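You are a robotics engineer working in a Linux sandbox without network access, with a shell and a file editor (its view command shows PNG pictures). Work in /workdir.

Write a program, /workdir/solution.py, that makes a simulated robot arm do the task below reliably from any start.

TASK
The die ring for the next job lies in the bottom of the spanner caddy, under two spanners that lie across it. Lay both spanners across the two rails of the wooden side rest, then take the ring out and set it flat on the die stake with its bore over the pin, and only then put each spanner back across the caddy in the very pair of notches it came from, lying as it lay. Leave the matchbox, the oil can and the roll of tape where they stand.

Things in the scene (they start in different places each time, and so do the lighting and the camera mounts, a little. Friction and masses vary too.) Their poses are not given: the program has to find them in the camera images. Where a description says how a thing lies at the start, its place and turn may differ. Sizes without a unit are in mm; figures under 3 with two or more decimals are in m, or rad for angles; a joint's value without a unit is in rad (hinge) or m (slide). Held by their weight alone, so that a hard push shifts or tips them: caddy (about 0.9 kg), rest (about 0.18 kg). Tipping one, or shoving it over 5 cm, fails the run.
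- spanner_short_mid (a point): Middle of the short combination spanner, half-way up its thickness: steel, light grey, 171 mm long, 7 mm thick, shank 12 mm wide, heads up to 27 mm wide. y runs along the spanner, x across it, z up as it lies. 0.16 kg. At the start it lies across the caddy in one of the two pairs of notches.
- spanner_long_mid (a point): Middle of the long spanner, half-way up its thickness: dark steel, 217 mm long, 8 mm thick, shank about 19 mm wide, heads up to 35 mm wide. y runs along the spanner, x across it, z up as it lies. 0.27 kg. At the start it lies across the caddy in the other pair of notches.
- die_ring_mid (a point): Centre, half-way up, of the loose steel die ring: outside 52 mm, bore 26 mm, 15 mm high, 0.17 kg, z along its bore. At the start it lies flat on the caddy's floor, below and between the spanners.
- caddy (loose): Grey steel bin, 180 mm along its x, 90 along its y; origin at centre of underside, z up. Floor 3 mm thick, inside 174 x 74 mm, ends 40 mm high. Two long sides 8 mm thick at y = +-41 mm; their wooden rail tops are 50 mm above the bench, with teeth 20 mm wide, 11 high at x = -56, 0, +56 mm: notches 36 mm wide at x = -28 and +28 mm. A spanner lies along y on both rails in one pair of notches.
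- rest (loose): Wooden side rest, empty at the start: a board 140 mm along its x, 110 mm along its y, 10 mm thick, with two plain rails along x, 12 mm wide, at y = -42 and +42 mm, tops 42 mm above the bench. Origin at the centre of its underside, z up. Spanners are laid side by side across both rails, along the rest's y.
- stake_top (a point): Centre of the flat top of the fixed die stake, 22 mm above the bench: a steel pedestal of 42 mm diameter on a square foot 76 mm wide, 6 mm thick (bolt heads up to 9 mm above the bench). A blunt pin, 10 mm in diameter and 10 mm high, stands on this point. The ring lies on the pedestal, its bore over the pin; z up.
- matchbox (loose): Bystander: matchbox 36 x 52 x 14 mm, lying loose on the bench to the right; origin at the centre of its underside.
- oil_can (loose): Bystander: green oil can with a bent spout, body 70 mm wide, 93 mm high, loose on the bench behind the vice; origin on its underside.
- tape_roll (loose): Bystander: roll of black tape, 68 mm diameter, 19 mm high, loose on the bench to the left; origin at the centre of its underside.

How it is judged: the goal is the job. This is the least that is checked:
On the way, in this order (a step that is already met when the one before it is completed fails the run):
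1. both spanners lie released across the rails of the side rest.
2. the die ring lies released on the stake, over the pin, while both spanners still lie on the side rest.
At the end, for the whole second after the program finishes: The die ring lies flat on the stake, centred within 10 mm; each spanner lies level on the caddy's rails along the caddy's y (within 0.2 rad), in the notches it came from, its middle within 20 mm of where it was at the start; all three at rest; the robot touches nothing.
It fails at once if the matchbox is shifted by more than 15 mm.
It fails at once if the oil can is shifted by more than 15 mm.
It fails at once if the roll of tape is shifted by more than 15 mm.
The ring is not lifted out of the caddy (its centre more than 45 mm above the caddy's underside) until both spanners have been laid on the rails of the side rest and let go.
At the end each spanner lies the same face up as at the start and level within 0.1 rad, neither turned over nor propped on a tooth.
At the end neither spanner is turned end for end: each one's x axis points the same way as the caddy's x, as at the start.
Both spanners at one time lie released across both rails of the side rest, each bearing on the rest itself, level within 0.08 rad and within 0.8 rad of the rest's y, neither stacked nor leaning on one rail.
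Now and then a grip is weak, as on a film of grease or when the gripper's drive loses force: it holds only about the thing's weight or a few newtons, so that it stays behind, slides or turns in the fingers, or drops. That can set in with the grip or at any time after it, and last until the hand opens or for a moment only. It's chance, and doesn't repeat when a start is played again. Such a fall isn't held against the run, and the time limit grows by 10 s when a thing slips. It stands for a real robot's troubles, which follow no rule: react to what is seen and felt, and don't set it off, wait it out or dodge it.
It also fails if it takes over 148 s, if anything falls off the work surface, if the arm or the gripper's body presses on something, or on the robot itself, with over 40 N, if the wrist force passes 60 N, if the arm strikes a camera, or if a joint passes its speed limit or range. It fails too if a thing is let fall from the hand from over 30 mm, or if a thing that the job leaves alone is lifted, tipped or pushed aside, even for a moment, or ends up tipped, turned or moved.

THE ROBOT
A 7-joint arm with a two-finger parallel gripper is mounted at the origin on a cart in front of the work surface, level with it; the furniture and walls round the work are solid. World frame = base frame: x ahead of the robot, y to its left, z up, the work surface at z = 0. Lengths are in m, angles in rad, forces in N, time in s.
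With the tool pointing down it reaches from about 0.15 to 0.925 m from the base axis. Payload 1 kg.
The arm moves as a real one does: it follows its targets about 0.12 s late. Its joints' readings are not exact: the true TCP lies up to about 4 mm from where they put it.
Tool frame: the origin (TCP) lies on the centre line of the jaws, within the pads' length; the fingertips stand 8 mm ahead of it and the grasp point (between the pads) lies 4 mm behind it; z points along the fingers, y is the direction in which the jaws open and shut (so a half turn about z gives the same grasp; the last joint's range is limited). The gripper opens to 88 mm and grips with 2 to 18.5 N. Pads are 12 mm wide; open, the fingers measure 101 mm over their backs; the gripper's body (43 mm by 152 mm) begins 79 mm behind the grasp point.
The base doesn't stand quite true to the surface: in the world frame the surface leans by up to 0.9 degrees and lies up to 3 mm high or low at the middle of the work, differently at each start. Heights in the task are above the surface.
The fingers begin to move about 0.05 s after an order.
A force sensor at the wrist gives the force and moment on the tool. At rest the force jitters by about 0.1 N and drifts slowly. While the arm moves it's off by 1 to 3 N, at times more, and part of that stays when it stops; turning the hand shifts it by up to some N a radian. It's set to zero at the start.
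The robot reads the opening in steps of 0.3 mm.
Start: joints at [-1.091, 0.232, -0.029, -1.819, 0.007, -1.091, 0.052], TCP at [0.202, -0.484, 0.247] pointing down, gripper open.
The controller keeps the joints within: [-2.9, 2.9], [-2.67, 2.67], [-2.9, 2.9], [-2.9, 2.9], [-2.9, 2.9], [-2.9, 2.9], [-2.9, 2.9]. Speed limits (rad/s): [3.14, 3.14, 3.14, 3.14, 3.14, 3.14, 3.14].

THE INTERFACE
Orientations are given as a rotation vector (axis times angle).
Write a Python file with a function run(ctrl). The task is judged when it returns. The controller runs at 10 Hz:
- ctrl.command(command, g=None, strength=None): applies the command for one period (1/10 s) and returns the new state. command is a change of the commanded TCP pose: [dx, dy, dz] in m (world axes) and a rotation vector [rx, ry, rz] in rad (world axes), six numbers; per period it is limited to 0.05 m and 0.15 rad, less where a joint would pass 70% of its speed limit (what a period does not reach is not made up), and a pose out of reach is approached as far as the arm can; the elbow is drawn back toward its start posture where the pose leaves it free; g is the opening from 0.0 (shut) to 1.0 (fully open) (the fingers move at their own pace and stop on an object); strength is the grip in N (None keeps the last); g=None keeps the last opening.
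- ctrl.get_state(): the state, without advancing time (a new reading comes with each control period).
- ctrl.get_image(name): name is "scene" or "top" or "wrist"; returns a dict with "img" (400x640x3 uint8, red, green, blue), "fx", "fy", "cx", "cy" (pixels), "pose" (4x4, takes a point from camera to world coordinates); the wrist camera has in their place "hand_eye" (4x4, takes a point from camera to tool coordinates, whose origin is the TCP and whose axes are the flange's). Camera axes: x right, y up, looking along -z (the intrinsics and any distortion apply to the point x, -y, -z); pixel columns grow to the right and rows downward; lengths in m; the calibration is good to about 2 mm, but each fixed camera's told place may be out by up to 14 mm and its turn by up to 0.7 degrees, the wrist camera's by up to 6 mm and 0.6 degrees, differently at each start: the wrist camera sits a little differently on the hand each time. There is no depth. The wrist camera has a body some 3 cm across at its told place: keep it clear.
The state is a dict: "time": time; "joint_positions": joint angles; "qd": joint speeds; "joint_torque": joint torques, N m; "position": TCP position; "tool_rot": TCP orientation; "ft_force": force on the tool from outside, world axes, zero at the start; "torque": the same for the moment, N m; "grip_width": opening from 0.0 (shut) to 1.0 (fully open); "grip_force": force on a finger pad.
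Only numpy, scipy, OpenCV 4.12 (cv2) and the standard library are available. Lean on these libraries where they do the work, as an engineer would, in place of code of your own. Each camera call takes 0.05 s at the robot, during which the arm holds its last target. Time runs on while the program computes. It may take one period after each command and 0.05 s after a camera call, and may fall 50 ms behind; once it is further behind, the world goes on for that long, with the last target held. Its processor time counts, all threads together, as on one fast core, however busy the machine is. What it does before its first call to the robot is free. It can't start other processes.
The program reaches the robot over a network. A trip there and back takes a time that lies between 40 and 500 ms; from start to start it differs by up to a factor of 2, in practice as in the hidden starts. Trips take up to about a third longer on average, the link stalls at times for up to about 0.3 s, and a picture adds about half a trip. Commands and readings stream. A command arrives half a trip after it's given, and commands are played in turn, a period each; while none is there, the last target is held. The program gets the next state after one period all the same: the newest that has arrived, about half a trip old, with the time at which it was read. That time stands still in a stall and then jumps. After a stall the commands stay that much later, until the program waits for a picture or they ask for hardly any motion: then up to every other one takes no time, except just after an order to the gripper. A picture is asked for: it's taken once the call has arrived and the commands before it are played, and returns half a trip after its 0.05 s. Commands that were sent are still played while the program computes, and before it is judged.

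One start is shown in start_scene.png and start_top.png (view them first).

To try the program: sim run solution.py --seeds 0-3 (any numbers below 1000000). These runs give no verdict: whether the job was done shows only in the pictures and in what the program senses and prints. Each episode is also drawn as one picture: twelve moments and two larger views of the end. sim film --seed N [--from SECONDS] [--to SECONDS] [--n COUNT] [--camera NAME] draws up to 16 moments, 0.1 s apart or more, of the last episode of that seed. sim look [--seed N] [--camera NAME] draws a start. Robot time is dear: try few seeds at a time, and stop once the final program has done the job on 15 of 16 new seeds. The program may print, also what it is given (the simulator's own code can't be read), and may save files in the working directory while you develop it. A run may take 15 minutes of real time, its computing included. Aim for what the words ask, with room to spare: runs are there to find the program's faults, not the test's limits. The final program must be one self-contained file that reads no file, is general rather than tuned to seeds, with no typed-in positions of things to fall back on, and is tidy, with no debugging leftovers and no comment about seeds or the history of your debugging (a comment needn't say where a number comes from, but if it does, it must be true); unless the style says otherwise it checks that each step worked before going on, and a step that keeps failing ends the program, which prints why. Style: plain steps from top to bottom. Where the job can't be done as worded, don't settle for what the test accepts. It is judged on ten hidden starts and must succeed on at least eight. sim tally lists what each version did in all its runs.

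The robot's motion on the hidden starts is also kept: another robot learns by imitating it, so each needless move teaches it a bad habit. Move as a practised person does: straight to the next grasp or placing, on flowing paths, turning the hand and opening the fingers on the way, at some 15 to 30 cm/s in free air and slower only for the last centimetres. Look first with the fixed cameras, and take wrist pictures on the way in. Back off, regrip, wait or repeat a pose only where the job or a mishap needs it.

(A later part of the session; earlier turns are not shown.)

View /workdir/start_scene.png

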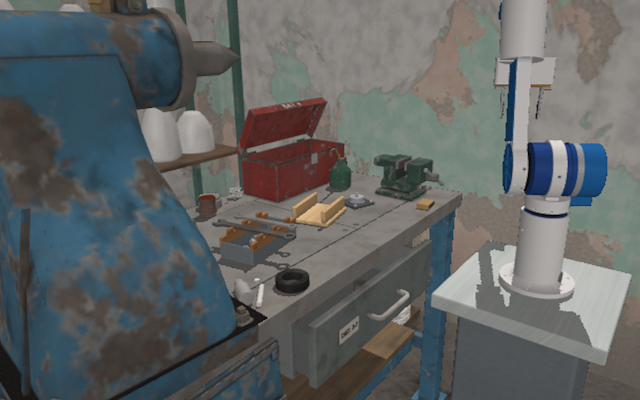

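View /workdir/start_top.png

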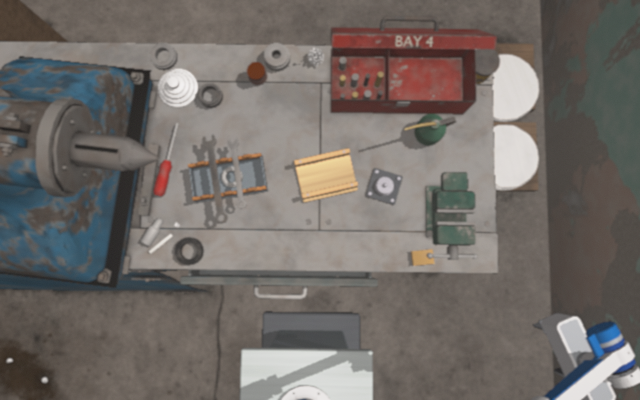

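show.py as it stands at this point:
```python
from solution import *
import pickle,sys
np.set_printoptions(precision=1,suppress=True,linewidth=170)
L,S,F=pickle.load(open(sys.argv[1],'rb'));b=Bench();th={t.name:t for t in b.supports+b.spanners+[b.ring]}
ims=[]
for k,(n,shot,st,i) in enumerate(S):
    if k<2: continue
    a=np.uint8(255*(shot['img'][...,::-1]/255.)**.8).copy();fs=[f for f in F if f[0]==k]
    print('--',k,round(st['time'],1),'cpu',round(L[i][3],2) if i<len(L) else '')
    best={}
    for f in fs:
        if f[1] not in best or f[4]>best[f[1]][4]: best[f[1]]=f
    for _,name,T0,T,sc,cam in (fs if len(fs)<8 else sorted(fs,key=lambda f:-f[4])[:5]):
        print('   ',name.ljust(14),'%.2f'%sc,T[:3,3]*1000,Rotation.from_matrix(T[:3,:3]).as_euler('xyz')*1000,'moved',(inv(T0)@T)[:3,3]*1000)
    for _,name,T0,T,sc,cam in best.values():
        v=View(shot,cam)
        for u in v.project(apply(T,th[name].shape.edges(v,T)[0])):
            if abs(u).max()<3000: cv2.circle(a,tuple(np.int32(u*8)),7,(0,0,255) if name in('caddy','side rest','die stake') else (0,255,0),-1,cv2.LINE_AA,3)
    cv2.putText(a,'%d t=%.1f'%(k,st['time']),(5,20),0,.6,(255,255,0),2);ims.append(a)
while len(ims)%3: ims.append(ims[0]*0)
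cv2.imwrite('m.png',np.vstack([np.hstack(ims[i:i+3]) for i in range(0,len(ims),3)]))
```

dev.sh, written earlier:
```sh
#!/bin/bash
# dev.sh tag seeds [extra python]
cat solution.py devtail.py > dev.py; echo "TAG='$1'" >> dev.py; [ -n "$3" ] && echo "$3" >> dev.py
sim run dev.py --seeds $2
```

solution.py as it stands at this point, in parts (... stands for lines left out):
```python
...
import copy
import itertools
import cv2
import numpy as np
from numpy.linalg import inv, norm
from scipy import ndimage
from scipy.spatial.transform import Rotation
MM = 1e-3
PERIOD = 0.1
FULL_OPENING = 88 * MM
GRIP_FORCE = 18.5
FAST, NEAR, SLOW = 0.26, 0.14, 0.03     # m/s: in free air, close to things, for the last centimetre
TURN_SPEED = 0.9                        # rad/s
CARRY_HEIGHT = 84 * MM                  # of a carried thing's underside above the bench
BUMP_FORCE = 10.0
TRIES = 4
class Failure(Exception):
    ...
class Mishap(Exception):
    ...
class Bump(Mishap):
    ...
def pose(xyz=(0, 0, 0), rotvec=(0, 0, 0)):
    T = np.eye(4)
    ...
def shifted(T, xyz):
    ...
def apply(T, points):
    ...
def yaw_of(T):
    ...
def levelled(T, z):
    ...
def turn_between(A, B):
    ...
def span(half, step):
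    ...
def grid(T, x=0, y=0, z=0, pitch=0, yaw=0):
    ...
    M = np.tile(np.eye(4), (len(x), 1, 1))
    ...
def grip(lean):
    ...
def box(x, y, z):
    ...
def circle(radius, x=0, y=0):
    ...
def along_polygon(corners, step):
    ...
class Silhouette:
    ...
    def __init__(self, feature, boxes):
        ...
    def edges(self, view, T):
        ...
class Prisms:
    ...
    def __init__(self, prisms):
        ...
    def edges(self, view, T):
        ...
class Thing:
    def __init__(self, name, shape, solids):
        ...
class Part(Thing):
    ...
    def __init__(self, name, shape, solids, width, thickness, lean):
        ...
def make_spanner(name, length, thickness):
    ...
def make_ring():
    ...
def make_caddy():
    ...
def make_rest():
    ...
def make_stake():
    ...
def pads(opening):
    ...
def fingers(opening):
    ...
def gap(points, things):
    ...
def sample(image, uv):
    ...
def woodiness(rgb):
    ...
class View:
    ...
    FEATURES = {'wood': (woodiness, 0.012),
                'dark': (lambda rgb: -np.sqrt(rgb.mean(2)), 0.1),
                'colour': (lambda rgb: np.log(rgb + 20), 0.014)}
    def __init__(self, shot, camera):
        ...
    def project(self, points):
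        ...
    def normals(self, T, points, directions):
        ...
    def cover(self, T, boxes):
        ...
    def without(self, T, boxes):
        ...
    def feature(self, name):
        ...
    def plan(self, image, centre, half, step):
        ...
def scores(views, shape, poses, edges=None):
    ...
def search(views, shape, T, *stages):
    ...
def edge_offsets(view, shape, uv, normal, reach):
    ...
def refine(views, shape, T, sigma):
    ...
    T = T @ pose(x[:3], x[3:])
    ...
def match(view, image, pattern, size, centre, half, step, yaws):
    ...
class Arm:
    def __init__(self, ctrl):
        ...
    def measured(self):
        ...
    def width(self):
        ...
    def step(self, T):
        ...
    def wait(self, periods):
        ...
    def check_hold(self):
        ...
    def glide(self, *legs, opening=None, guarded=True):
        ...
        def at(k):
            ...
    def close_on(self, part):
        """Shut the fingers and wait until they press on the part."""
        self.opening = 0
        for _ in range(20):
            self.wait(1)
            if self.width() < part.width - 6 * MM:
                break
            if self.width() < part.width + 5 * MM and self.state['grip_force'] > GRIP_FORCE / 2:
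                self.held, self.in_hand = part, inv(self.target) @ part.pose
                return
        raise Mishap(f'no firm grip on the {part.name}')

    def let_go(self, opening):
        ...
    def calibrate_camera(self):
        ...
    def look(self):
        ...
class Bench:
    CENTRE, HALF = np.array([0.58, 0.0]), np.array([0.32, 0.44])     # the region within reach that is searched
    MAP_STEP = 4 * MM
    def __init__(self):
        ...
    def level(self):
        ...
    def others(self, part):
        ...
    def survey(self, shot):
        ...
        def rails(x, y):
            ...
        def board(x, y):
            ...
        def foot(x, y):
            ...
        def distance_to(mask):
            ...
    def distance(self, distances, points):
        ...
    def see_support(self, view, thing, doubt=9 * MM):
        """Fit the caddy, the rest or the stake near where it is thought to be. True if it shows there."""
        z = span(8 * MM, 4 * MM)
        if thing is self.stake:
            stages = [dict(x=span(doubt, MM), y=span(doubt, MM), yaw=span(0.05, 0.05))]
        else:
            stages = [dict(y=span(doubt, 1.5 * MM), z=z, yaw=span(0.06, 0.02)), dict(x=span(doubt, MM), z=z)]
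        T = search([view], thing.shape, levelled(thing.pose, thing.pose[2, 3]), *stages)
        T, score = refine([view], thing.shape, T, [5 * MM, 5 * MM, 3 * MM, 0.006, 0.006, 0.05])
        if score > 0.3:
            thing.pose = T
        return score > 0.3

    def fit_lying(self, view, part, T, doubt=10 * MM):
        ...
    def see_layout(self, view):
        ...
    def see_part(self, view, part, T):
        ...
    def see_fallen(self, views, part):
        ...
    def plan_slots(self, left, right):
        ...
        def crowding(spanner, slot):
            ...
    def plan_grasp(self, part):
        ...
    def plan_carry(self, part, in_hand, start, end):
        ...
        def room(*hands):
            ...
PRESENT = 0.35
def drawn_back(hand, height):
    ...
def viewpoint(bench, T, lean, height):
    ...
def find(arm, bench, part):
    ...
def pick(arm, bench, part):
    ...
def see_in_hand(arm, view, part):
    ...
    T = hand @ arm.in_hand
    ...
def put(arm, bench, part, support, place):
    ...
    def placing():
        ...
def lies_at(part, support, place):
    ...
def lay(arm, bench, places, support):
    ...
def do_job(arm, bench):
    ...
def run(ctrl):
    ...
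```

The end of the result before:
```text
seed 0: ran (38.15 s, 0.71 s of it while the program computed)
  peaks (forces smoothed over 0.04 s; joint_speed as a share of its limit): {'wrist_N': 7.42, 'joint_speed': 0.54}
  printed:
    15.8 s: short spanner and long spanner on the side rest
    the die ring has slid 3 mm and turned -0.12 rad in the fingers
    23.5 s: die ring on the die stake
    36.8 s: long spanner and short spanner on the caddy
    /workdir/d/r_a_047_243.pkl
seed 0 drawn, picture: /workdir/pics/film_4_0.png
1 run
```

```bash
cd /workdir; python3 show.py d/r_a_047_243.pkl; cat > tr.py <<'E'
import pickle,sys,numpy as np
np.set_printoptions(precision=2,suppress=True,linewidth=190,floatmode='fixed')
L,S,F=pickle.load(open(sys.argv[1],'rb'));a,b=map(float,sys.argv[2:4])
for T,g,s,cpu in L:
    if a<=s['time']<=b: print('%.2f'%s['time'],T[:3,3]*1000,s['position']*1000,'g %.1f w %.1f F %.1f'%(g*88,s['grip_width']*88,s['grip_force']),s['ft_force'],s['torque']*10)
E
python3 tr.py d/r_a_047_243.pkl 3.5 11
```

View /workdir/m.png

View /workdir/pics/film_4_0.png

```text
-- 2 3.8 cpu 0.26
    caddy          0.69 [629.6  45.7   1.3] [    0.2     1.  -1868.4] moved [-0.3 -0.3  1.3]
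    long spanner   0.82 [639.   71.7  55.2] [   -0.4     1.  -1904.1] moved [ 0.3 -0.6 -0.1]
    short spanner  0.67 [618.3  17.2  54.6] [    0.1     1.  -1837.3] moved [ 0.   0.6 -0.2]
    long spanner   0.33 [639.2   9.6  55.3] [    0.4     1.1 -1840.9] moved [ 0.1 -0.2 -0. ]
    short spanner  0.47 [623.   78.9  54.9] [    0.2     1.  -1905.4] moved [-0.5 -0.   0.1]
-- 3 7.1 cpu 0.07
    short spanner  0.72 [ 608.1 -177.    84.4] [   76.2    -1.1 -1441.4] moved [-0.4 -0.2  0.4]
    short spanner  0.72 [ 607.8 -176.8   89.9] [    1.2    -1.1 -1445. ] moved [-0.6 -0.6 -0.1]
    side rest      0.63 [ 632.1 -176.7   -2.4] [   -0.3     2.3 -1443. ] moved [-0.  -0.   0.3]
-- 4 9.6 cpu 0.04
    side rest      0.60 [ 631.2 -176.5   -2.5] [    0.7     1.1 -1444.4] moved [-0.3  0.6 -0.1]
    short spanner  0.70 [ 633.3 -175.5   43.2] [   -0.2     2.3 -1445.1] moved [-0.2  0.3  0. ]
-- 5 13.3 cpu 0.07
    long spanner   0.81 [ 593.1 -133.1   87. ] [   63.      0.2 -1433.8] moved [ 0.9  0.4 -0.4]
    long spanner   0.79 [ 596.3 -132.5   90.3] [    1.6     0.7 -1436.7] moved [-0.3 -0.4 -0.2]
    side rest      0.64 [ 633.5 -174.2   -3.5] [   -0.3     2.  -1441.3] moved [ 0.1 -0.4 -1. ]
-- 6 15.8 cpu 0.06
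    side rest      0.64 [ 631.1 -176.9   -3.5] [   -0.9     3.3 -1444.3] moved [ 0.3  0.2 -0. ]
    long spanner   0.78 [ 623.4 -129.    42.7] [    0.1     2.  -1436.3] moved [ 0.  -0.2  0.1]
    short spanner  0.76 [ 633.6 -176.    43.1] [   -0.      2.3 -1445.5] moved [-0.3  0.2 -0. ]
-- 7 17.2 cpu 0.19
    caddy          0.74 [629.1  45.3   0.3] [    5.6     1.1 -1870. ] moved [-0.5  1.1 -1. ]
    die ring       0.81 [625.1  40.6  12.1] [   -0.5     1.  -1868.4] moved [0.2 0.2 0.2]
-- 8 20.8 cpu 0.05
    die ring       0.79 [404.4  85.7  89.6] [ -117.5    -0.2 -1868.7] moved [-0.3  0.5  1.2]
    die ring       0.69 [404.   85.7  92.6] [    0.6     1.  -1868.7] moved [-0.2  0.2  0.2]
    die stake      0.89 [427.6  77.9   0.1] [  1.2  -2.3 351.8] moved [-0.7 -0.1 -1.3]
-- 9 23.5 cpu 0.04
    die stake      0.80 [428.4  78.4   0.1] [  0.3  -0.5 352.1] moved [-0.1  0.2  0.1]
    die ring       0.87 [428.3  78.6  29.6] [   -0.3    -0.  -1868.4] moved [0.1 0.5 0.1]
-- 10 27.9 cpu 0.07
    long spanner   0.78 [621.5  76.6  90.7] [   -0.3     1.  -1904.9] moved [-0.3 -1.7  0.5]
    long spanner   0.82 [622.4  76.2  89.3] [    6.6     1.4 -1904.4] moved [-0.2 -0.8  0.1]
    caddy          0.67 [628.7  44.5  -0.6] [    1.9    -0.6 -1885.7] moved [-0.2 -0.1 -0.9]
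-- 11 30.4 cpu 0.05
    caddy          0.63 [628.3  47.   -1. ] [    2.6     0.9 -1873.6] moved [-0.2  0.4 -0.4]
    long spanner   0.78 [636.7  72.5  53.4] [    2.1    -0.5 -1918.2] moved [ 0.3 -0.4  0. ]
-- 12 34.5 cpu 0.07
    short spanner  0.72 [601.9  23.   84. ] [   68.2     1.7 -1843.9] moved [-0.3 -0.6  0.5]
    short spanner  0.76 [601.9  23.2  87.5] [    3.7     1.3 -1847.7] moved [-0.5  0.3  0.1]
    caddy          0.62 [629.   45.4   1.2] [    0.8     1.  -1874. ] moved [-0.7 -0.3  2.2]
-- 13 36.8 cpu 
    caddy          0.59 [628.7  45.8   1.2] [    0.7     0.9 -1872.3] moved [-0.2 -0.4  0.1]
    short spanner  0.72 [618.1  17.2  54.6] [    0.9     0.9 -1838.7] moved [-0.3 -0.6 -0. ]
    long spanner   0.84 [637.9  71.6  53.3] [    2.3    -0.4 -1922.4] moved [ 0.4  0.5 -0.1]
3.58 [590.67  57.40 150.00] [588.11  58.09 150.84] g 88.0 w 88.1 F 0.0 [-0.88 -0.20 -0.67] [ 0.35  1.62 -0.03]
4.13 [590.67  57.40 150.00] [590.53  57.15 150.42] g 32.8 w 88.1 F 0.0 [-0.97 -0.50 -0.37] [ 0.35  1.75 -0.03]
4.23 [590.99  56.59 148.56] [590.67  57.20 150.21] g 32.8 w 83.8 F 0.0 [-0.95 -0.35 -0.40] [0.35 1.66 0.10]
4.34 [593.40  50.50 137.78] [591.97  55.95 147.73] g 32.8 w 66.2 F 0.0 [-1.47 -0.24 -0.58] [0.46 1.80 0.00]
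4.44 [597.89  39.13 117.66] [596.12  50.52 138.50] g 32.8 w 47.9 F 0.0 [-0.89 -0.11  0.03] [0.32 1.34 0.09]
4.54 [602.74  27.66  96.73] [600.14  40.22 120.41] g 32.8 w 34.9 F 0.0 [-0.38  0.68 -0.84] [0.34 1.64 0.03]
4.63 [607.74  20.86  79.93] [603.37  30.01 102.07] g 32.8 w 32.9 F 0.0 [-0.42 -0.22 -0.85] [ 0.14  1.75 -0.00]
4.73 [612.91  18.73  67.24] [606.55  22.25  84.25] g 32.8 w 32.9 F 0.0 [-0.63 -1.00 -0.05] [-0.05  1.77 -0.12]
4.84 [617.76  17.40  55.99] [611.38  18.34  68.98] g 32.8 w 32.9 F 0.0 [-1.09 -0.57 -0.54] [ 0.19  1.75 -0.01]
4.94 [620.35  16.69  49.96] [616.10  16.92  58.00] g 32.8 w 32.9 F 0.0 [-0.39 -0.22 -0.15] [ 0.31  1.83 -0.09]
5.03 [620.70  16.60  49.16] [618.80  16.47  51.70] g 0.0 w 32.9 F 0.0 [-0.76 -0.48 -0.95] [0.24 1.57 0.00]
5.14 [620.70  16.60  49.16] [620.12  16.60  49.62] g 0.0 w 28.6 F 0.0 [-1.35 -0.44 -0.94] [0.16 1.64 0.10]
5.23 [620.70  16.60  49.16] [620.57  16.69  49.82] g 0.0 w 14.0 F 1.6 [-0.32 -1.10  0.01] [-2.80  1.46 -1.45]
5.33 [620.70  16.60  49.16] [620.59  16.70  49.84] g 0.0 w 12.3 F 18.5 [-1.14 -0.37 -0.73] [0.46 2.16 0.14]
5.44 [620.70  16.60  49.16] [620.59  16.71  49.83] g 0.0 w 12.3 F 18.5 [-1.67 -0.11 -0.09] [0.50 2.08 0.04]
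5.54 [620.37  16.69  49.92] [620.60  16.71  49.84] g 0.0 w 12.3 F 18.5 [-0.75 -0.38 -1.44] [0.49 1.86 0.13]
5.64 [617.92  17.36  55.62] [619.56  16.70  49.90] g 0.0 w 12.3 F 18.5 [-1.33 -0.29 -2.70] [0.66 2.90 0.01]
5.74 [613.34  18.61  66.25] [617.84  16.92  54.52] g 0.0 w 12.3 F 18.5 [-0.38 -0.42 -2.12] [0.83 2.82 0.15]
5.84 [608.79  18.55  76.88] [614.13  16.52  64.83] g 0.0 w 12.3 F 18.5 [-0.52 -0.98 -2.75] [ 0.49  2.93 -0.09]
5.94 [606.61   8.96  82.57] [610.43  17.45  75.53] g 0.0 w 12.3 F 18.5 [-0.43  0.43 -1.76] [1.02 3.04 0.20]
6.04 [606.86 -12.38  83.34] [608.35  10.03  82.20] g 0.0 w 12.3 F 18.5 [-0.35  0.49 -1.51] [1.35 2.75 0.48]
6.14 [607.56 -38.78  83.34] [607.56  -8.52  83.93] g 0.0 w 12.3 F 18.5 [-1.84  0.47 -1.87] [0.97 3.05 0.18]
6.24 [608.26 -65.18  83.34] [607.60 -33.60  83.78] g 0.0 w 12.3 F 18.5 [-2.04 -0.48 -1.85] [0.41 3.04 0.07]
6.33 [608.97 -91.57  83.34] [608.05 -58.11  83.58] g 0.0 w 12.3 F 18.5 [-2.34 -1.17 -1.28] [ 0.19  3.25 -0.02]
6.43 [ 609.67 -117.97   83.34] [608.71 -84.75  83.47] g 0.0 w 12.3 F 18.5 [-1.67 -0.56 -2.81] [-0.11  2.73  0.01]
6.53 [ 610.38 -144.37   83.34] [ 608.17 -111.31   83.71] g 0.0 w 12.3 F 18.5 [-2.63 -1.44 -2.03] [-0.01  3.04  0.00]
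6.64 [ 610.95 -165.80   83.34] [ 609.07 -139.53   84.13] g 0.0 w 12.3 F 18.5 [-0.82 -1.15 -2.06] [-0.46  3.10 -0.01]
6.74 [ 611.22 -176.06   83.34] [ 609.62 -161.52   84.30] g 0.0 w 12.3 F 18.5 [-1.25 -1.43 -1.91] [-0.96  3.19 -0.22]
6.83 [ 611.26 -177.37   83.34] [ 609.69 -173.86   84.37] g 0.0 w 12.3 F 18.5 [-1.00 -1.60 -1.94] [-1.11  3.18 -0.15]
6.94 [ 611.26 -177.37   83.34] [ 609.74 -177.94   84.48] g 0.0 w 12.3 F 18.5 [-1.47 -0.84 -2.17] [-0.87  3.23 -0.16]
7.30 [ 611.26 -177.37   83.34] [ 611.16 -176.80   84.00] g 0.0 w 12.3 F 18.5 [-1.28 -0.52 -2.37] [-0.61  3.06  0.06]
7.39 [ 611.77 -177.32   82.68] [ 611.23 -176.81   83.70] g 0.0 w 12.3 F 18.5 [-1.39 -0.53 -2.01] [-0.72  3.05  0.06]
7.49 [ 615.64 -177.00   77.73] [ 611.98 -177.13   82.53] g 0.0 w 12.3 F 18.5 [-1.52 -0.46 -1.75] [-0.49  3.25  0.11]
7.60 [ 622.85 -176.41   68.50] [ 616.24 -177.32   77.76] g 0.0 w 12.3 F 18.5 [-1.52 -0.48 -2.27] [-0.55  3.04 -0.08]
7.68 [ 630.05 -175.81   58.92] [ 621.58 -176.93   70.87] g 0.0 w 12.3 F 18.5 [-2.18 -0.68 -1.94] [-0.58  3.07  0.06]
7.80 [ 633.92 -175.49   51.31] [ 629.15 -175.89   59.74] g 0.0 w 12.3 F 18.5 [-0.92 -0.10 -2.23] [-0.59  2.88  0.07]
7.89 [ 634.44 -175.45   45.67] [ 632.80 -175.18   52.37] g 0.0 w 12.3 F 18.5 [-0.73 -0.18 -2.04] [-0.56  2.83  0.01]
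7.98 [ 634.44 -175.45   40.70] [ 634.01 -174.96   46.81] g 0.0 w 12.3 F 18.5 [-1.72 -0.82 -2.36] [-0.61  3.06  0.06]
8.09 [ 634.44 -175.45   38.03] [ 634.12 -175.19   41.75] g 0.0 w 12.3 F 18.5 [-1.38 -0.32 -2.11] [-0.59  3.10  0.06]
8.19 [ 634.44 -175.45   37.67] [ 635.55 -175.76   40.45] g 0.0 w 12.3 F 18.5 [-2.20 -0.09  2.66] [0.20 1.11 0.46]
8.29 [ 634.44 -175.45   37.67] [ 636.27 -176.01   40.42] g 32.8 w 12.3 F 18.5 [-2.75 -0.12  4.82] [0.81 0.38 0.42]
8.39 [ 634.44 -175.45   37.67] [ 635.81 -175.94   39.75] g 32.8 w 16.3 F 0.0 [-1.72 -0.72 -0.16] [-0.22  2.04  0.06]
8.49 [ 634.44 -175.45   37.67] [ 634.67 -175.88   38.26] g 32.8 w 29.6 F 0.0 [-1.31 -0.61 -0.40] [-0.30  1.80  0.10]
8.60 [ 634.44 -175.45   37.67] [ 634.04 -175.61   37.68] g 32.8 w 32.6 F 0.0 [-1.29 -0.63 -0.40] [-0.30  1.79  0.13]
8.69 [ 634.09 -175.49   38.46] [ 634.10 -175.55   37.71] g 32.8 w 32.6 F 0.0 [-1.32 -0.59 -0.36] [-0.34  1.82  0.20]
8.80 [ 631.35 -175.85   44.64] [ 633.24 -175.39   38.07] g 32.8 w 32.9 F 0.0 [-1.12 -0.57 -0.91] [-0.28  1.92  0.08]
8.90 [ 625.64 -176.60   57.55] [ 631.42 -176.09   44.13] g 32.8 w 32.9 F 0.0 [-1.12 -1.13 -1.03] [-0.55  1.80 -0.01]
8.99 [ 618.61 -177.53   73.46] [ 626.66 -177.18   55.04] g 32.8 w 32.9 F 0.0 [-1.50 -1.43  0.17] [-0.48  1.74  0.03]
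9.09 [ 612.90 -178.28   86.37] [ 620.56 -177.86   70.34] g 32.8 w 32.9 F 0.0 [-1.98 -1.32  0.14] [-0.41  1.87  0.01]
9.20 [ 610.16 -178.63   92.55] [ 614.86 -178.92   84.87] g 32.8 w 32.9 F 0.0 [-1.23 -1.27 -0.51] [-0.59  1.73 -0.04]
9.30 [ 609.81 -178.68   93.34] [ 611.70 -179.23   92.13] g 32.8 w 32.9 F 0.0 [-1.50 -1.11 -0.44] [-0.50  1.84 -0.01]
9.39 [ 609.81 -178.68   93.34] [ 610.77 -178.23   93.82] g 32.8 w 32.9 F 0.0 [-1.47 -0.47 -0.27] [-0.30  1.65  0.09]
9.68 [ 609.81 -178.68   93.34] [ 608.95 -178.68   93.05] g 36.2 w 32.9 F 0.0 [-1.13 -0.81 -0.43] [-0.50  1.85  0.02]
9.79 [ 609.90 -177.35   93.30] [ 609.34 -178.31   93.24] g 36.2 w 34.9 F 0.0 [-1.40 -0.65 -0.48] [-0.38  1.77  0.02]
9.89 [ 610.57 -166.93   92.97] [ 609.85 -176.13   93.12] g 36.2 w 35.9 F 0.0 [-1.93 -1.12 -0.66] [-0.74  1.73  0.08]
9.99 [ 611.98 -145.15   92.28] [ 611.80 -166.69   93.46] g 36.2 w 36.2 F 0.0 [-1.99  0.05 -1.08] [-0.73  1.81 -0.16]
10.09 [ 613.71 -118.33   91.44] [ 613.09 -146.83   92.60] g 36.2 w 36.2 F 0.0 [-0.69 -0.97 -0.41] [-0.54  1.88 -0.10]
10.19 [615.44 -91.51  90.59] [ 614.65 -120.95   91.68] g 36.2 w 36.2 F 0.0 [-1.71  0.81 -0.38] [-0.37  1.89  0.13]
10.29 [617.17 -64.68  89.75] [616.65 -93.71  92.09] g 36.2 w 36.2 F 0.0 [-1.04 -1.12  0.18] [-0.11  1.60  0.13]
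10.39 [618.90 -37.86  88.90] [617.01 -66.35  90.62] g 36.2 w 36.2 F 0.0 [-1.11 -0.19 -0.88] [-0.03  1.78 -0.03]
10.48 [620.64 -11.04  88.06] [618.35 -41.64  89.67] g 36.2 w 36.2 F 0.0 [-0.42 -0.81 -0.16] [ 0.02  1.80 -0.07]
10.58 [622.37  15.78  87.22] [620.39 -14.72  88.95] g 36.2 w 36.2 F 0.0 [-1.25 -0.76  0.33] [0.16 1.68 0.08]
10.68 [624.10  42.61  86.37] [622.10  12.16  88.10] g 36.2 w 36.2 F 0.0 [-0.30 -0.77  1.21] [ 0.10  1.77 -0.05]
10.78 [625.84  64.26  84.89] [623.98  38.43  87.26] g 36.2 w 36.2 F 0.0 [-2.27 -1.25 -0.34] [0.26 1.70 0.09]
10.89 [629.02  73.82  78.63] [626.52  62.03  85.25] g 36.2 w 36.2 F 0.0 [-0.34 -0.40 -0.26] [0.40 1.49 0.06]
10.99 [633.77  73.53  67.53] [629.60  73.57  79.40] g 36.2 w 36.2 F 0.0 [-1.26  0.10 -0.49] [0.54 1.79 0.07]
```

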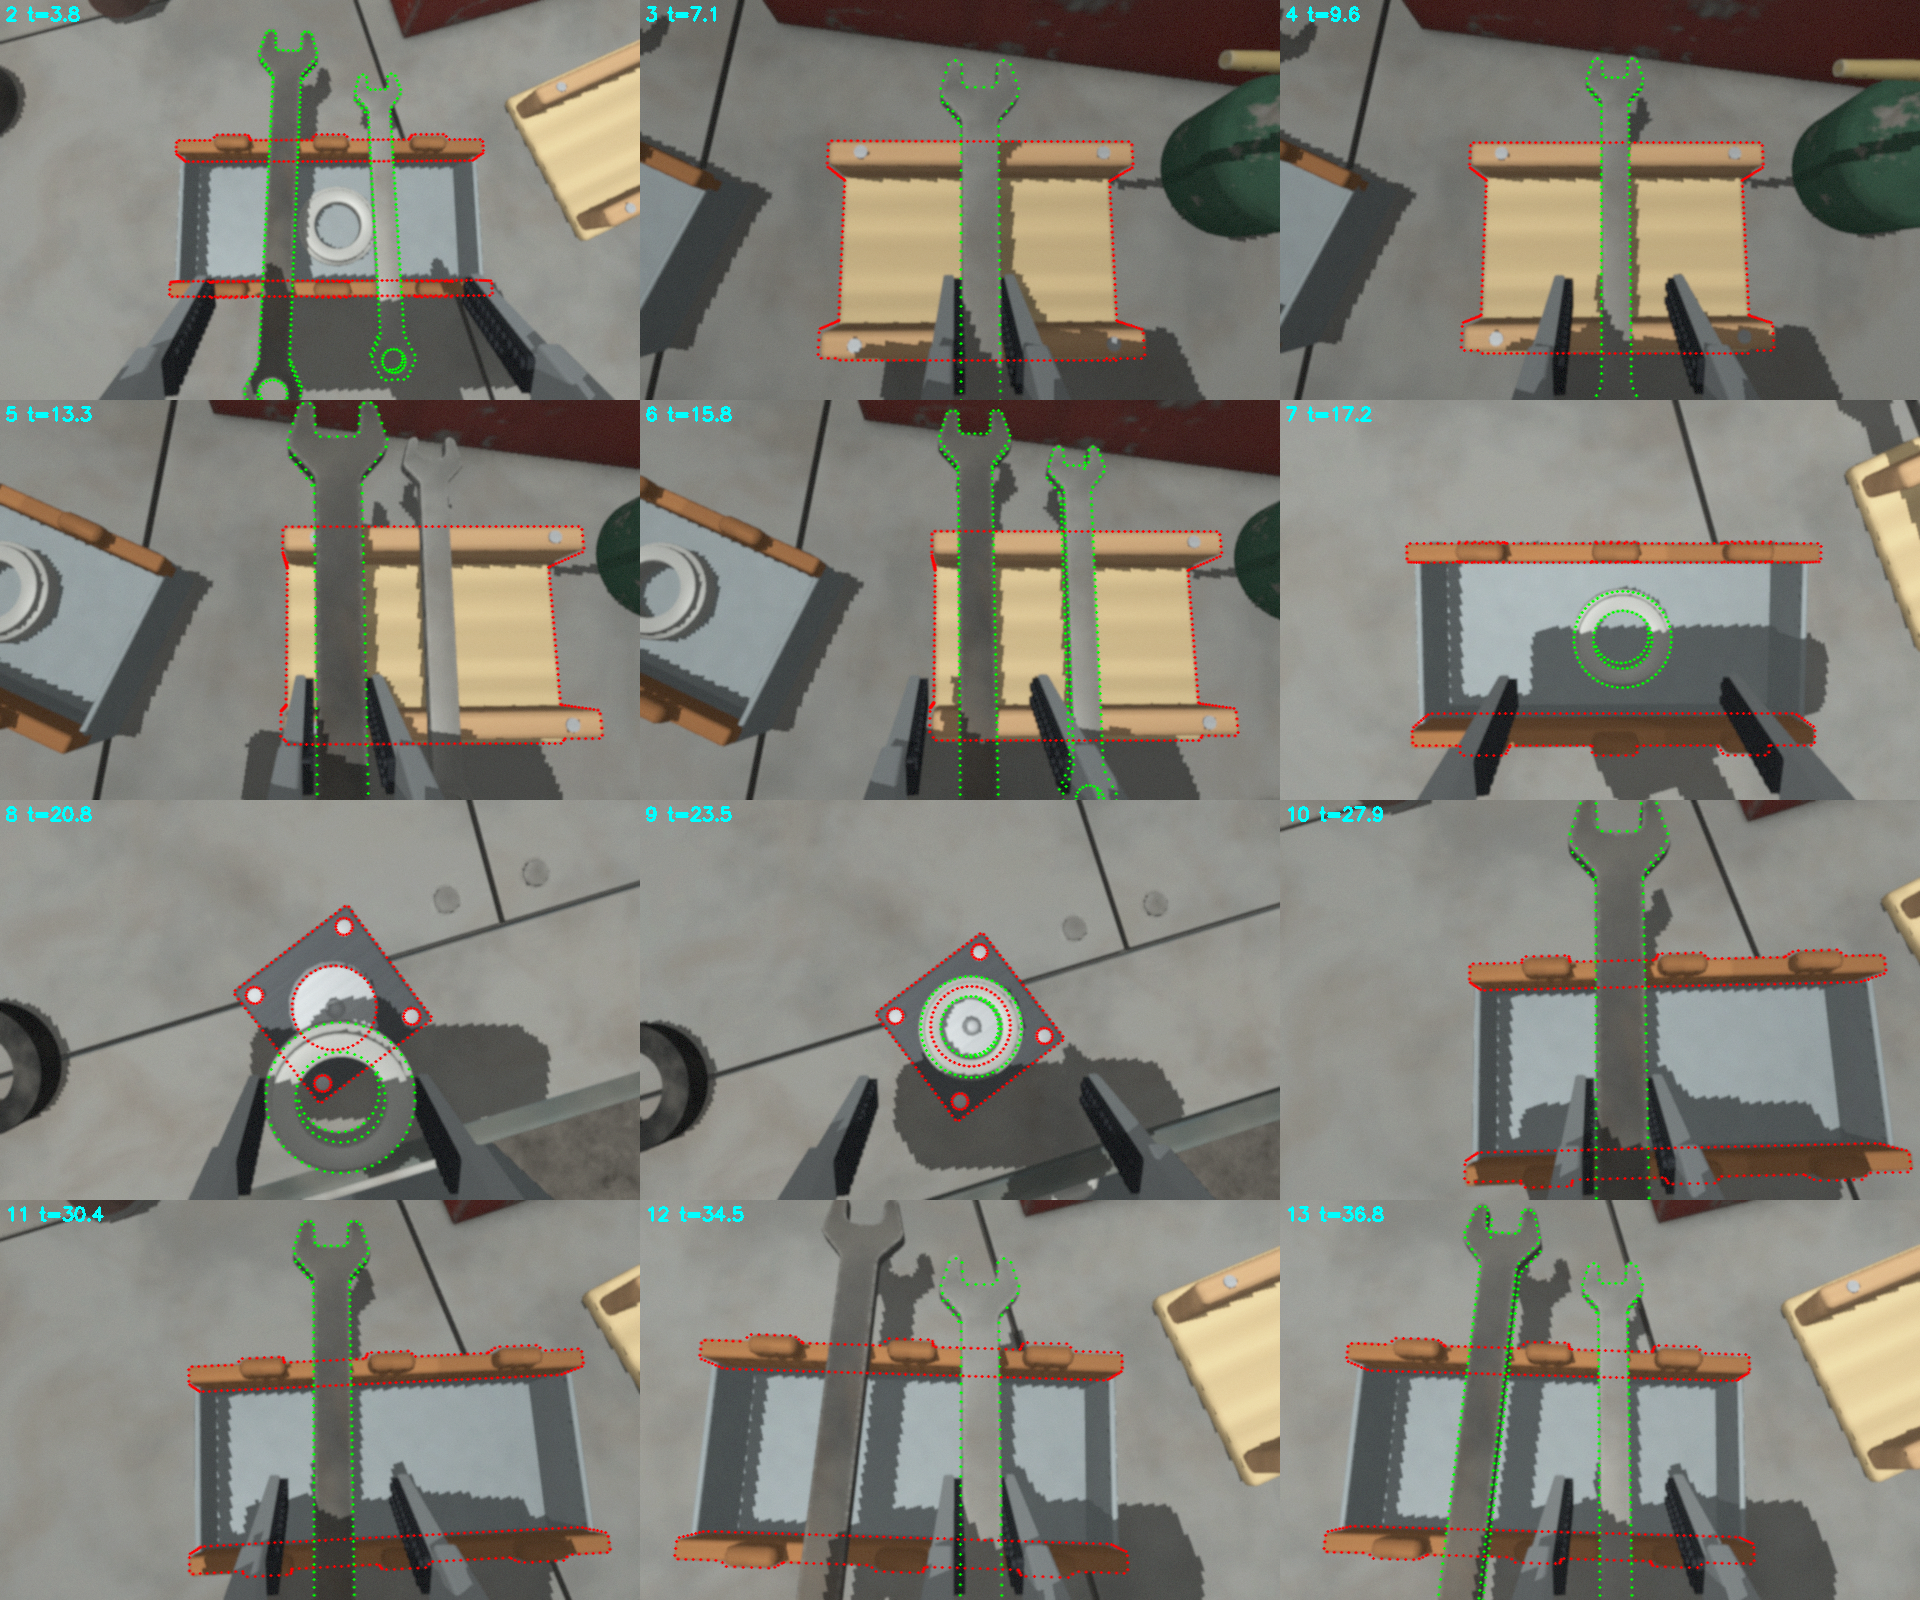

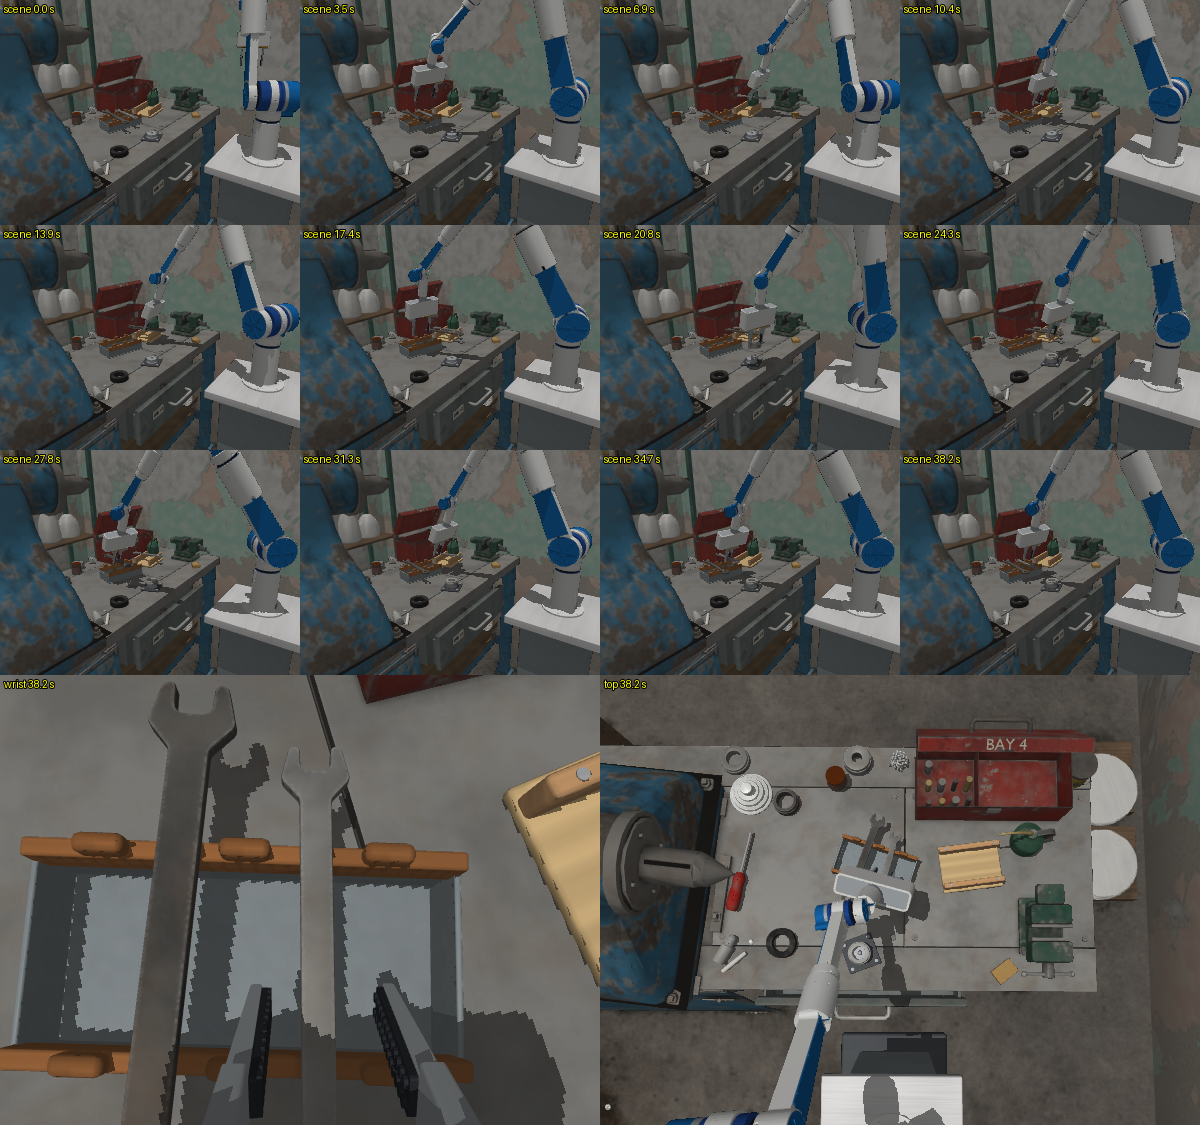

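```bash
cd /workdir; cat > ev.py <<'E'
import pickle,sys,numpy as np
np.set_printoptions(precision=1,suppress=True,linewidth=190,floatmode='fixed')
for f in sys.argv[1:]:
  L,S,F=pickle.load(open(f,'rb'));print(f,'trip~%.2f'%(S[1][2]['time']-S[0][2]['time']))
  g=np.array([l[1] for l in L]);Fo=np.array([l[2]['ft_force'] for l in L]);W=np.array([l[2]['grip_width']*88 for l in L]);GF=np.array([l[2]['grip_force'] for l in L]);Z=np.array([l[2]['position'][2] for l in L])
  for i in range(1,len(L)):
    if g[i]==0 and g[i-1]>0:
        j=min(i+12,len(L)-1);print('  grip  t=%.1f w=%.1f F=%.1f  peak'%(L[i][2]['time'],W[j],GF[j]),np.abs(Fo[i:i+9]-Fo[i-3]).max(0),end=' |')
    if g[i]>0 and g[i-1]==0:
        j=i-8+np.argmax(Fo[i-8:i+8,2]);print(' release t=%.1f dFz=%.1f dz=%.1f minGF %.1f'%(L[i][2]['time'],Fo[j,2]-np.median(Fo[i-12:i-6,2]),(Z[j]-L[i][0][2,3])*1000,GF[i-20:i-1].min()))
E
python3 ev.py d/r_a_*; cat > replay.py <<'E'
import sys,pickle,numpy as np
src=open('solution.py').read()+open('devtail.py').read()
class Fake:
    def __init__(s,f): s.L,s.S,_=pickle.load(open(f,'rb'));s.k=0;s.i=0;s.st=s.S[0][2]
    def get_state(s): return s.st
    def get_image(s,n):
        if s.k>=len(s.S): raise EOFError
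        _,im,s.st,s.i=s.S[s.k];s.k+=1;return im
    def command(s,c,g=None,strength=None):
        end=s.S[s.k][3] if s.k<len(s.S) else len(s.L)
        if g==0:
            while s.i<end-1 and s.L[s.i][1]!=0: s.i+=1
        elif s.L[min(s.i,end-1)][1]!=0 or s.L[min(s.i+1,end-1)][1]!=0: pass
        s.st=s.L[min(s.i,end-1)][2]
        if not(g!=0 and s.L[min(s.i,end-1)][1]==0 and s.L[min(s.i,end-1)-1][1]!=0) and not (g==0 and s.L[min(s.i+1,end-1)][1]!=0): s.i+=1
        return s.st
for f in sys.argv[1:]:
    ns={'TAG':'replay'};exec(src,ns)
    try: ns['run'](Fake(f))
    except EOFError: print('replay ran out of pictures')
E
python3 - <<'E'
s=open('solution.py').read()
s=s.replace("""dict(x=span(doubt, MM), z=z)]""","""dict(x=span(doubt, MM), z=z),
                      dict(y=span(1.5 * MM, 0.5 * MM), z=span(3 * MM, 1.5 * MM), yaw=span(0.021, 0.007))]""")
s=s.replace("inv(self.target) @ part.pose","inv(self.measured()) @ part.pose")
open('solution.py','w').write(s)
E
python3 replay.py d/r_a_*; python3 show.py d/r_replay_047_243.pkl | grep -E "caddy|rest|--"
```

```text
d/r_a_047_243.pkl trip~0.33
  grip  t=5.0 w=12.3 F=18.5  peak [1.0 0.9 2.7] | release t=8.3 dFz=6.9 dz=2.8 minGF 18.5
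  grip  t=11.3 w=18.0 F=18.5  peak [1.0 1.1 3.8] | release t=14.4 dFz=9.9 dz=3.9 minGF 18.5
  grip  t=18.4 w=50.9 F=18.5  peak [1.3 2.9 5.3] | release t=22.0 dFz=4.1 dz=1.0 minGF 18.5
  grip  t=25.4 w=18.0 F=18.5  peak [1.1 0.5 1.2] | release t=28.9 dFz=3.1 dz=0.6 minGF 18.5
  grip  t=32.2 w=12.3 F=18.5  peak [0.7 0.3 1.3] | release t=35.5 dFz=1.8 dz=0.8 minGF 18.5
15.8 s: short spanner and long spanner on the side rest
the die ring has slid 2 mm and turned -0.12 rad in the fingers
23.5 s: die ring on the die stake
36.8 s: long spanner and short spanner on the caddy
/workdir/d/r_replay_047_243.pkl
-- 2 3.8 cpu 0.21
    caddy          0.69 [629.6  45.7   1.3] [    0.2     1.  -1868.4] moved [-0.3 -0.3  1.3]
-- 3 7.1 cpu 0.06
    side rest      0.63 [ 632.1 -176.7   -2.4] [   -0.3     2.3 -1443. ] moved [-0.  -0.   0.3]
-- 4 9.6 cpu 0.04
    side rest      0.60 [ 631.2 -176.5   -2.5] [    0.7     1.2 -1444.1] moved [-0.3  0.1 -0.1]
-- 5 13.3 cpu 0.06
    side rest      0.65 [ 633.5 -174.3   -3.6] [   -0.4     1.8 -1441.2] moved [0.1 0.1 0.4]
-- 6 15.8 cpu 0.04
    side rest      0.64 [ 631.1 -176.9   -3.5] [   -0.9     3.3 -1444.2] moved [ 0.3 -0.3  0. ]
-- 7 17.2 cpu 0.15
    caddy          0.74 [629.1  45.6   0. ] [    5.2     1.1 -1869.5] moved [-0.8  0.6 -1.3]
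-- 8 20.8 cpu 0.04
-- 9 23.5 cpu 0.03
-- 10 27.9 cpu 0.07
    caddy          0.70 [628.7  44.5  -0.2] [    2.5     1.9 -1877.3] moved [ 0.2  0.4 -0.2]
-- 11 30.4 cpu 0.04
    caddy          0.62 [628.   47.   -0.6] [    2.7    -0.1 -1879.8] moved [-0.2  0.1 -0.4]
-- 12 34.5 cpu 0.06
    caddy          0.63 [629.   45.4   1.3] [    1.2     0.  -1875.7] moved [-0.8 -0.   0.4]
-- 13 36.8 cpu 
    caddy          0.59 [628.7  45.8   1.2] [    0.8     0.9 -1872.2] moved [-0.2  0.1 -0. ]
```

```bash
cd /workdir; ./dev.sh b 7,2,20,23; python3 ev.py d/r_b_*
```

```text
seed 7: ran (36.74 s, 0.45 s of it while the program computed)
  peaks (forces smoothed over 0.04 s; joint_speed as a share of its limit): {'wrist_N': 9.51, 'joint_speed': 0.22}
  printed:
    15.3 s: long spanner and short spanner on the side rest
    the die ring has slid 8 mm and turned -0.10 rad in the fingers
    22.6 s: die ring on the die stake
    35.4 s: short spanner and long spanner on the caddy
    /workdir/d/r_b_840_324.pkl
seed 2: ran (35.46 s, 0.47 s of it while the program computed)
  peaks (forces smoothed over 0.04 s; joint_speed as a share of its limit): {'wrist_N': 10.76, 'joint_speed': 0.26}
  printed:
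    14.8 s: short spanner and long spanner on the side rest
    the die ring has slid -0 mm and turned -0.03 rad in the fingers
    22.2 s: die ring on the die stake
    the long spanner has slid 3 mm and turned 0.06 rad in the fingers
    34.1 s: long spanner and short spanner on the caddy
    /workdir/d/r_b_838_464.pkl
seed 20: ran (43.86 s, 0.57 s of it while the program computed)
  peaks (forces smoothed over 0.04 s; joint_speed as a share of its limit): {'wrist_N': 4.94, 'joint_speed': 0.36}
  printed:
    the long spanner has slid 10 mm and turned 0.03 rad in the fingers
    20.2 s: long spanner and short spanner on the side rest
    the die ring has slid 0 mm and turned -0.09 rad in the fingers
    28.6 s: die ring on the die stake
    42.5 s: short spanner and long spanner on the caddy
    /workdir/d/r_b_928_054.pkl
seed 23: ran (44.85 s, 0.7 s of it while the program computed)
  peaks (forces smoothed over 0.04 s; joint_speed as a share of its limit): {'wrist_N': 19.49, 'joint_speed': 0.28}
  printed:
    the long spanner touched down early
    22.1 s: long spanner and short spanner on the side rest
    30.2 s: die ring on the die stake
    43.5 s: short spanner and long spanner on the caddy
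    /workdir/d/r_b_734_184.pkl
seed 2 drawn, picture: /workdir/pics/film_8_2.png
seed 7 drawn, picture: /workdir/pics/film_8_7.png
seed 20 drawn, picture: /workdir/pics/film_8_20.png
seed 23 drawn, picture: /workdir/pics/film_8_23.png
4 run
d/r_b_734_184.pkl trip~0.29
  grip  t=5.2 w=18.0 F=18.5  peak [1.1 0.9 2.8] | release t=9.2 dFz=21.6 dz=-1.0 minGF 18.5
  grip  t=11.3 w=17.3 F=18.5  peak [0.6 0.9 4.0] | release t=13.8 dFz=2.9 dz=1.2 minGF 18.5
  grip  t=17.3 w=12.3 F=18.5  peak [1.0 0.9 2.9] | release t=20.9 dFz=2.8 dz=1.3 minGF 18.5
  grip  t=25.2 w=50.9 F=18.5  peak [3.9 1.7 9.0] | release t=28.9 dFz=3.0 dz=1.3 minGF 18.5
  grip  t=31.5 w=12.3 F=18.5  peak [0.8 1.0 3.4] | release t=35.2 dFz=2.0 dz=21.2 minGF 18.5
  grip  t=38.6 w=18.0 F=18.5  peak [1.2 0.7 3.2] | release t=42.3 dFz=3.1 dz=0.9 minGF 18.5
d/r_b_838_464.pkl trip~0.32
  grip  t=4.7 w=12.3 F=18.5  peak [2.0 1.2 2.1] | release t=7.6 dFz=1.8 dz=1.3 minGF 18.5
  grip  t=10.4 w=18.0 F=18.5  peak [0.6 0.8 3.8] | release t=13.5 dFz=10.8 dz=2.5 minGF 18.5
  grip  t=17.2 w=50.5 F=18.5  peak [0.8 1.5 2.7] | release t=20.8 dFz=2.1 dz=1.1 minGF 18.5
  grip  t=23.6 w=18.0 F=18.5  peak [0.7 0.7 3.7] | release t=26.7 dFz=3.6 dz=1.1 minGF 18.5
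  grip  t=29.6 w=12.3 F=18.5  peak [0.6 2.2 1.9] | release t=32.9 dFz=1.3 dz=5.4 minGF 18.5
d/r_b_840_324.pkl trip~0.21
  grip  t=4.4 w=18.0 F=18.5  peak [0.7 1.1 2.8] | release t=7.5 dFz=2.9 dz=1.0 minGF 18.5
  grip  t=10.7 w=12.3 F=18.5  peak [0.7 1.2 2.7] | release t=14.0 dFz=1.6 dz=21.5 minGF 18.5
  grip  t=17.9 w=50.5 F=18.5  peak [ 4.8  4.1 10.4] | release t=21.3 dFz=1.7 dz=0.8 minGF 18.5
  grip  t=24.8 w=12.3 F=18.5  peak [0.8 0.5 1.8] | release t=27.9 dFz=1.5 dz=0.9 minGF 18.5
  grip  t=31.1 w=18.0 F=18.5  peak [1.5 0.6 4.4] | release t=34.2 dFz=3.6 dz=26.7 minGF 18.5
d/r_b_928_054.pkl trip~0.30
  grip  t=4.1 w=18.0 F=18.5  peak [0.8 1.6 3.8] | release t=7.6 dFz=2.8 dz=1.1 minGF 18.5
  grip  t=9.6 w=18.0 F=18.5  peak [0.9 1.0 4.3] | release t=11.9 dFz=3.2 dz=1.1 minGF 0.0
  grip  t=15.4 w=12.3 F=18.5  peak [0.7 1.6 2.7] | release t=18.9 dFz=1.7 dz=0.8 minGF 18.5
  grip  t=23.2 w=50.5 F=18.5  peak [1.9 2.0 4.1] | release t=27.2 dFz=1.9 dz=0.8 minGF 18.5
  grip  t=30.0 w=12.3 F=18.5  peak [0.6 0.9 1.3] | release t=33.9 dFz=2.1 dz=0.8 minGF 18.5
  grip  t=37.5 w=18.0 F=18.5  peak [0.9 0.8 3.5] | release t=41.3 dFz=3.3 dz=9.7 minGF 18.5
```

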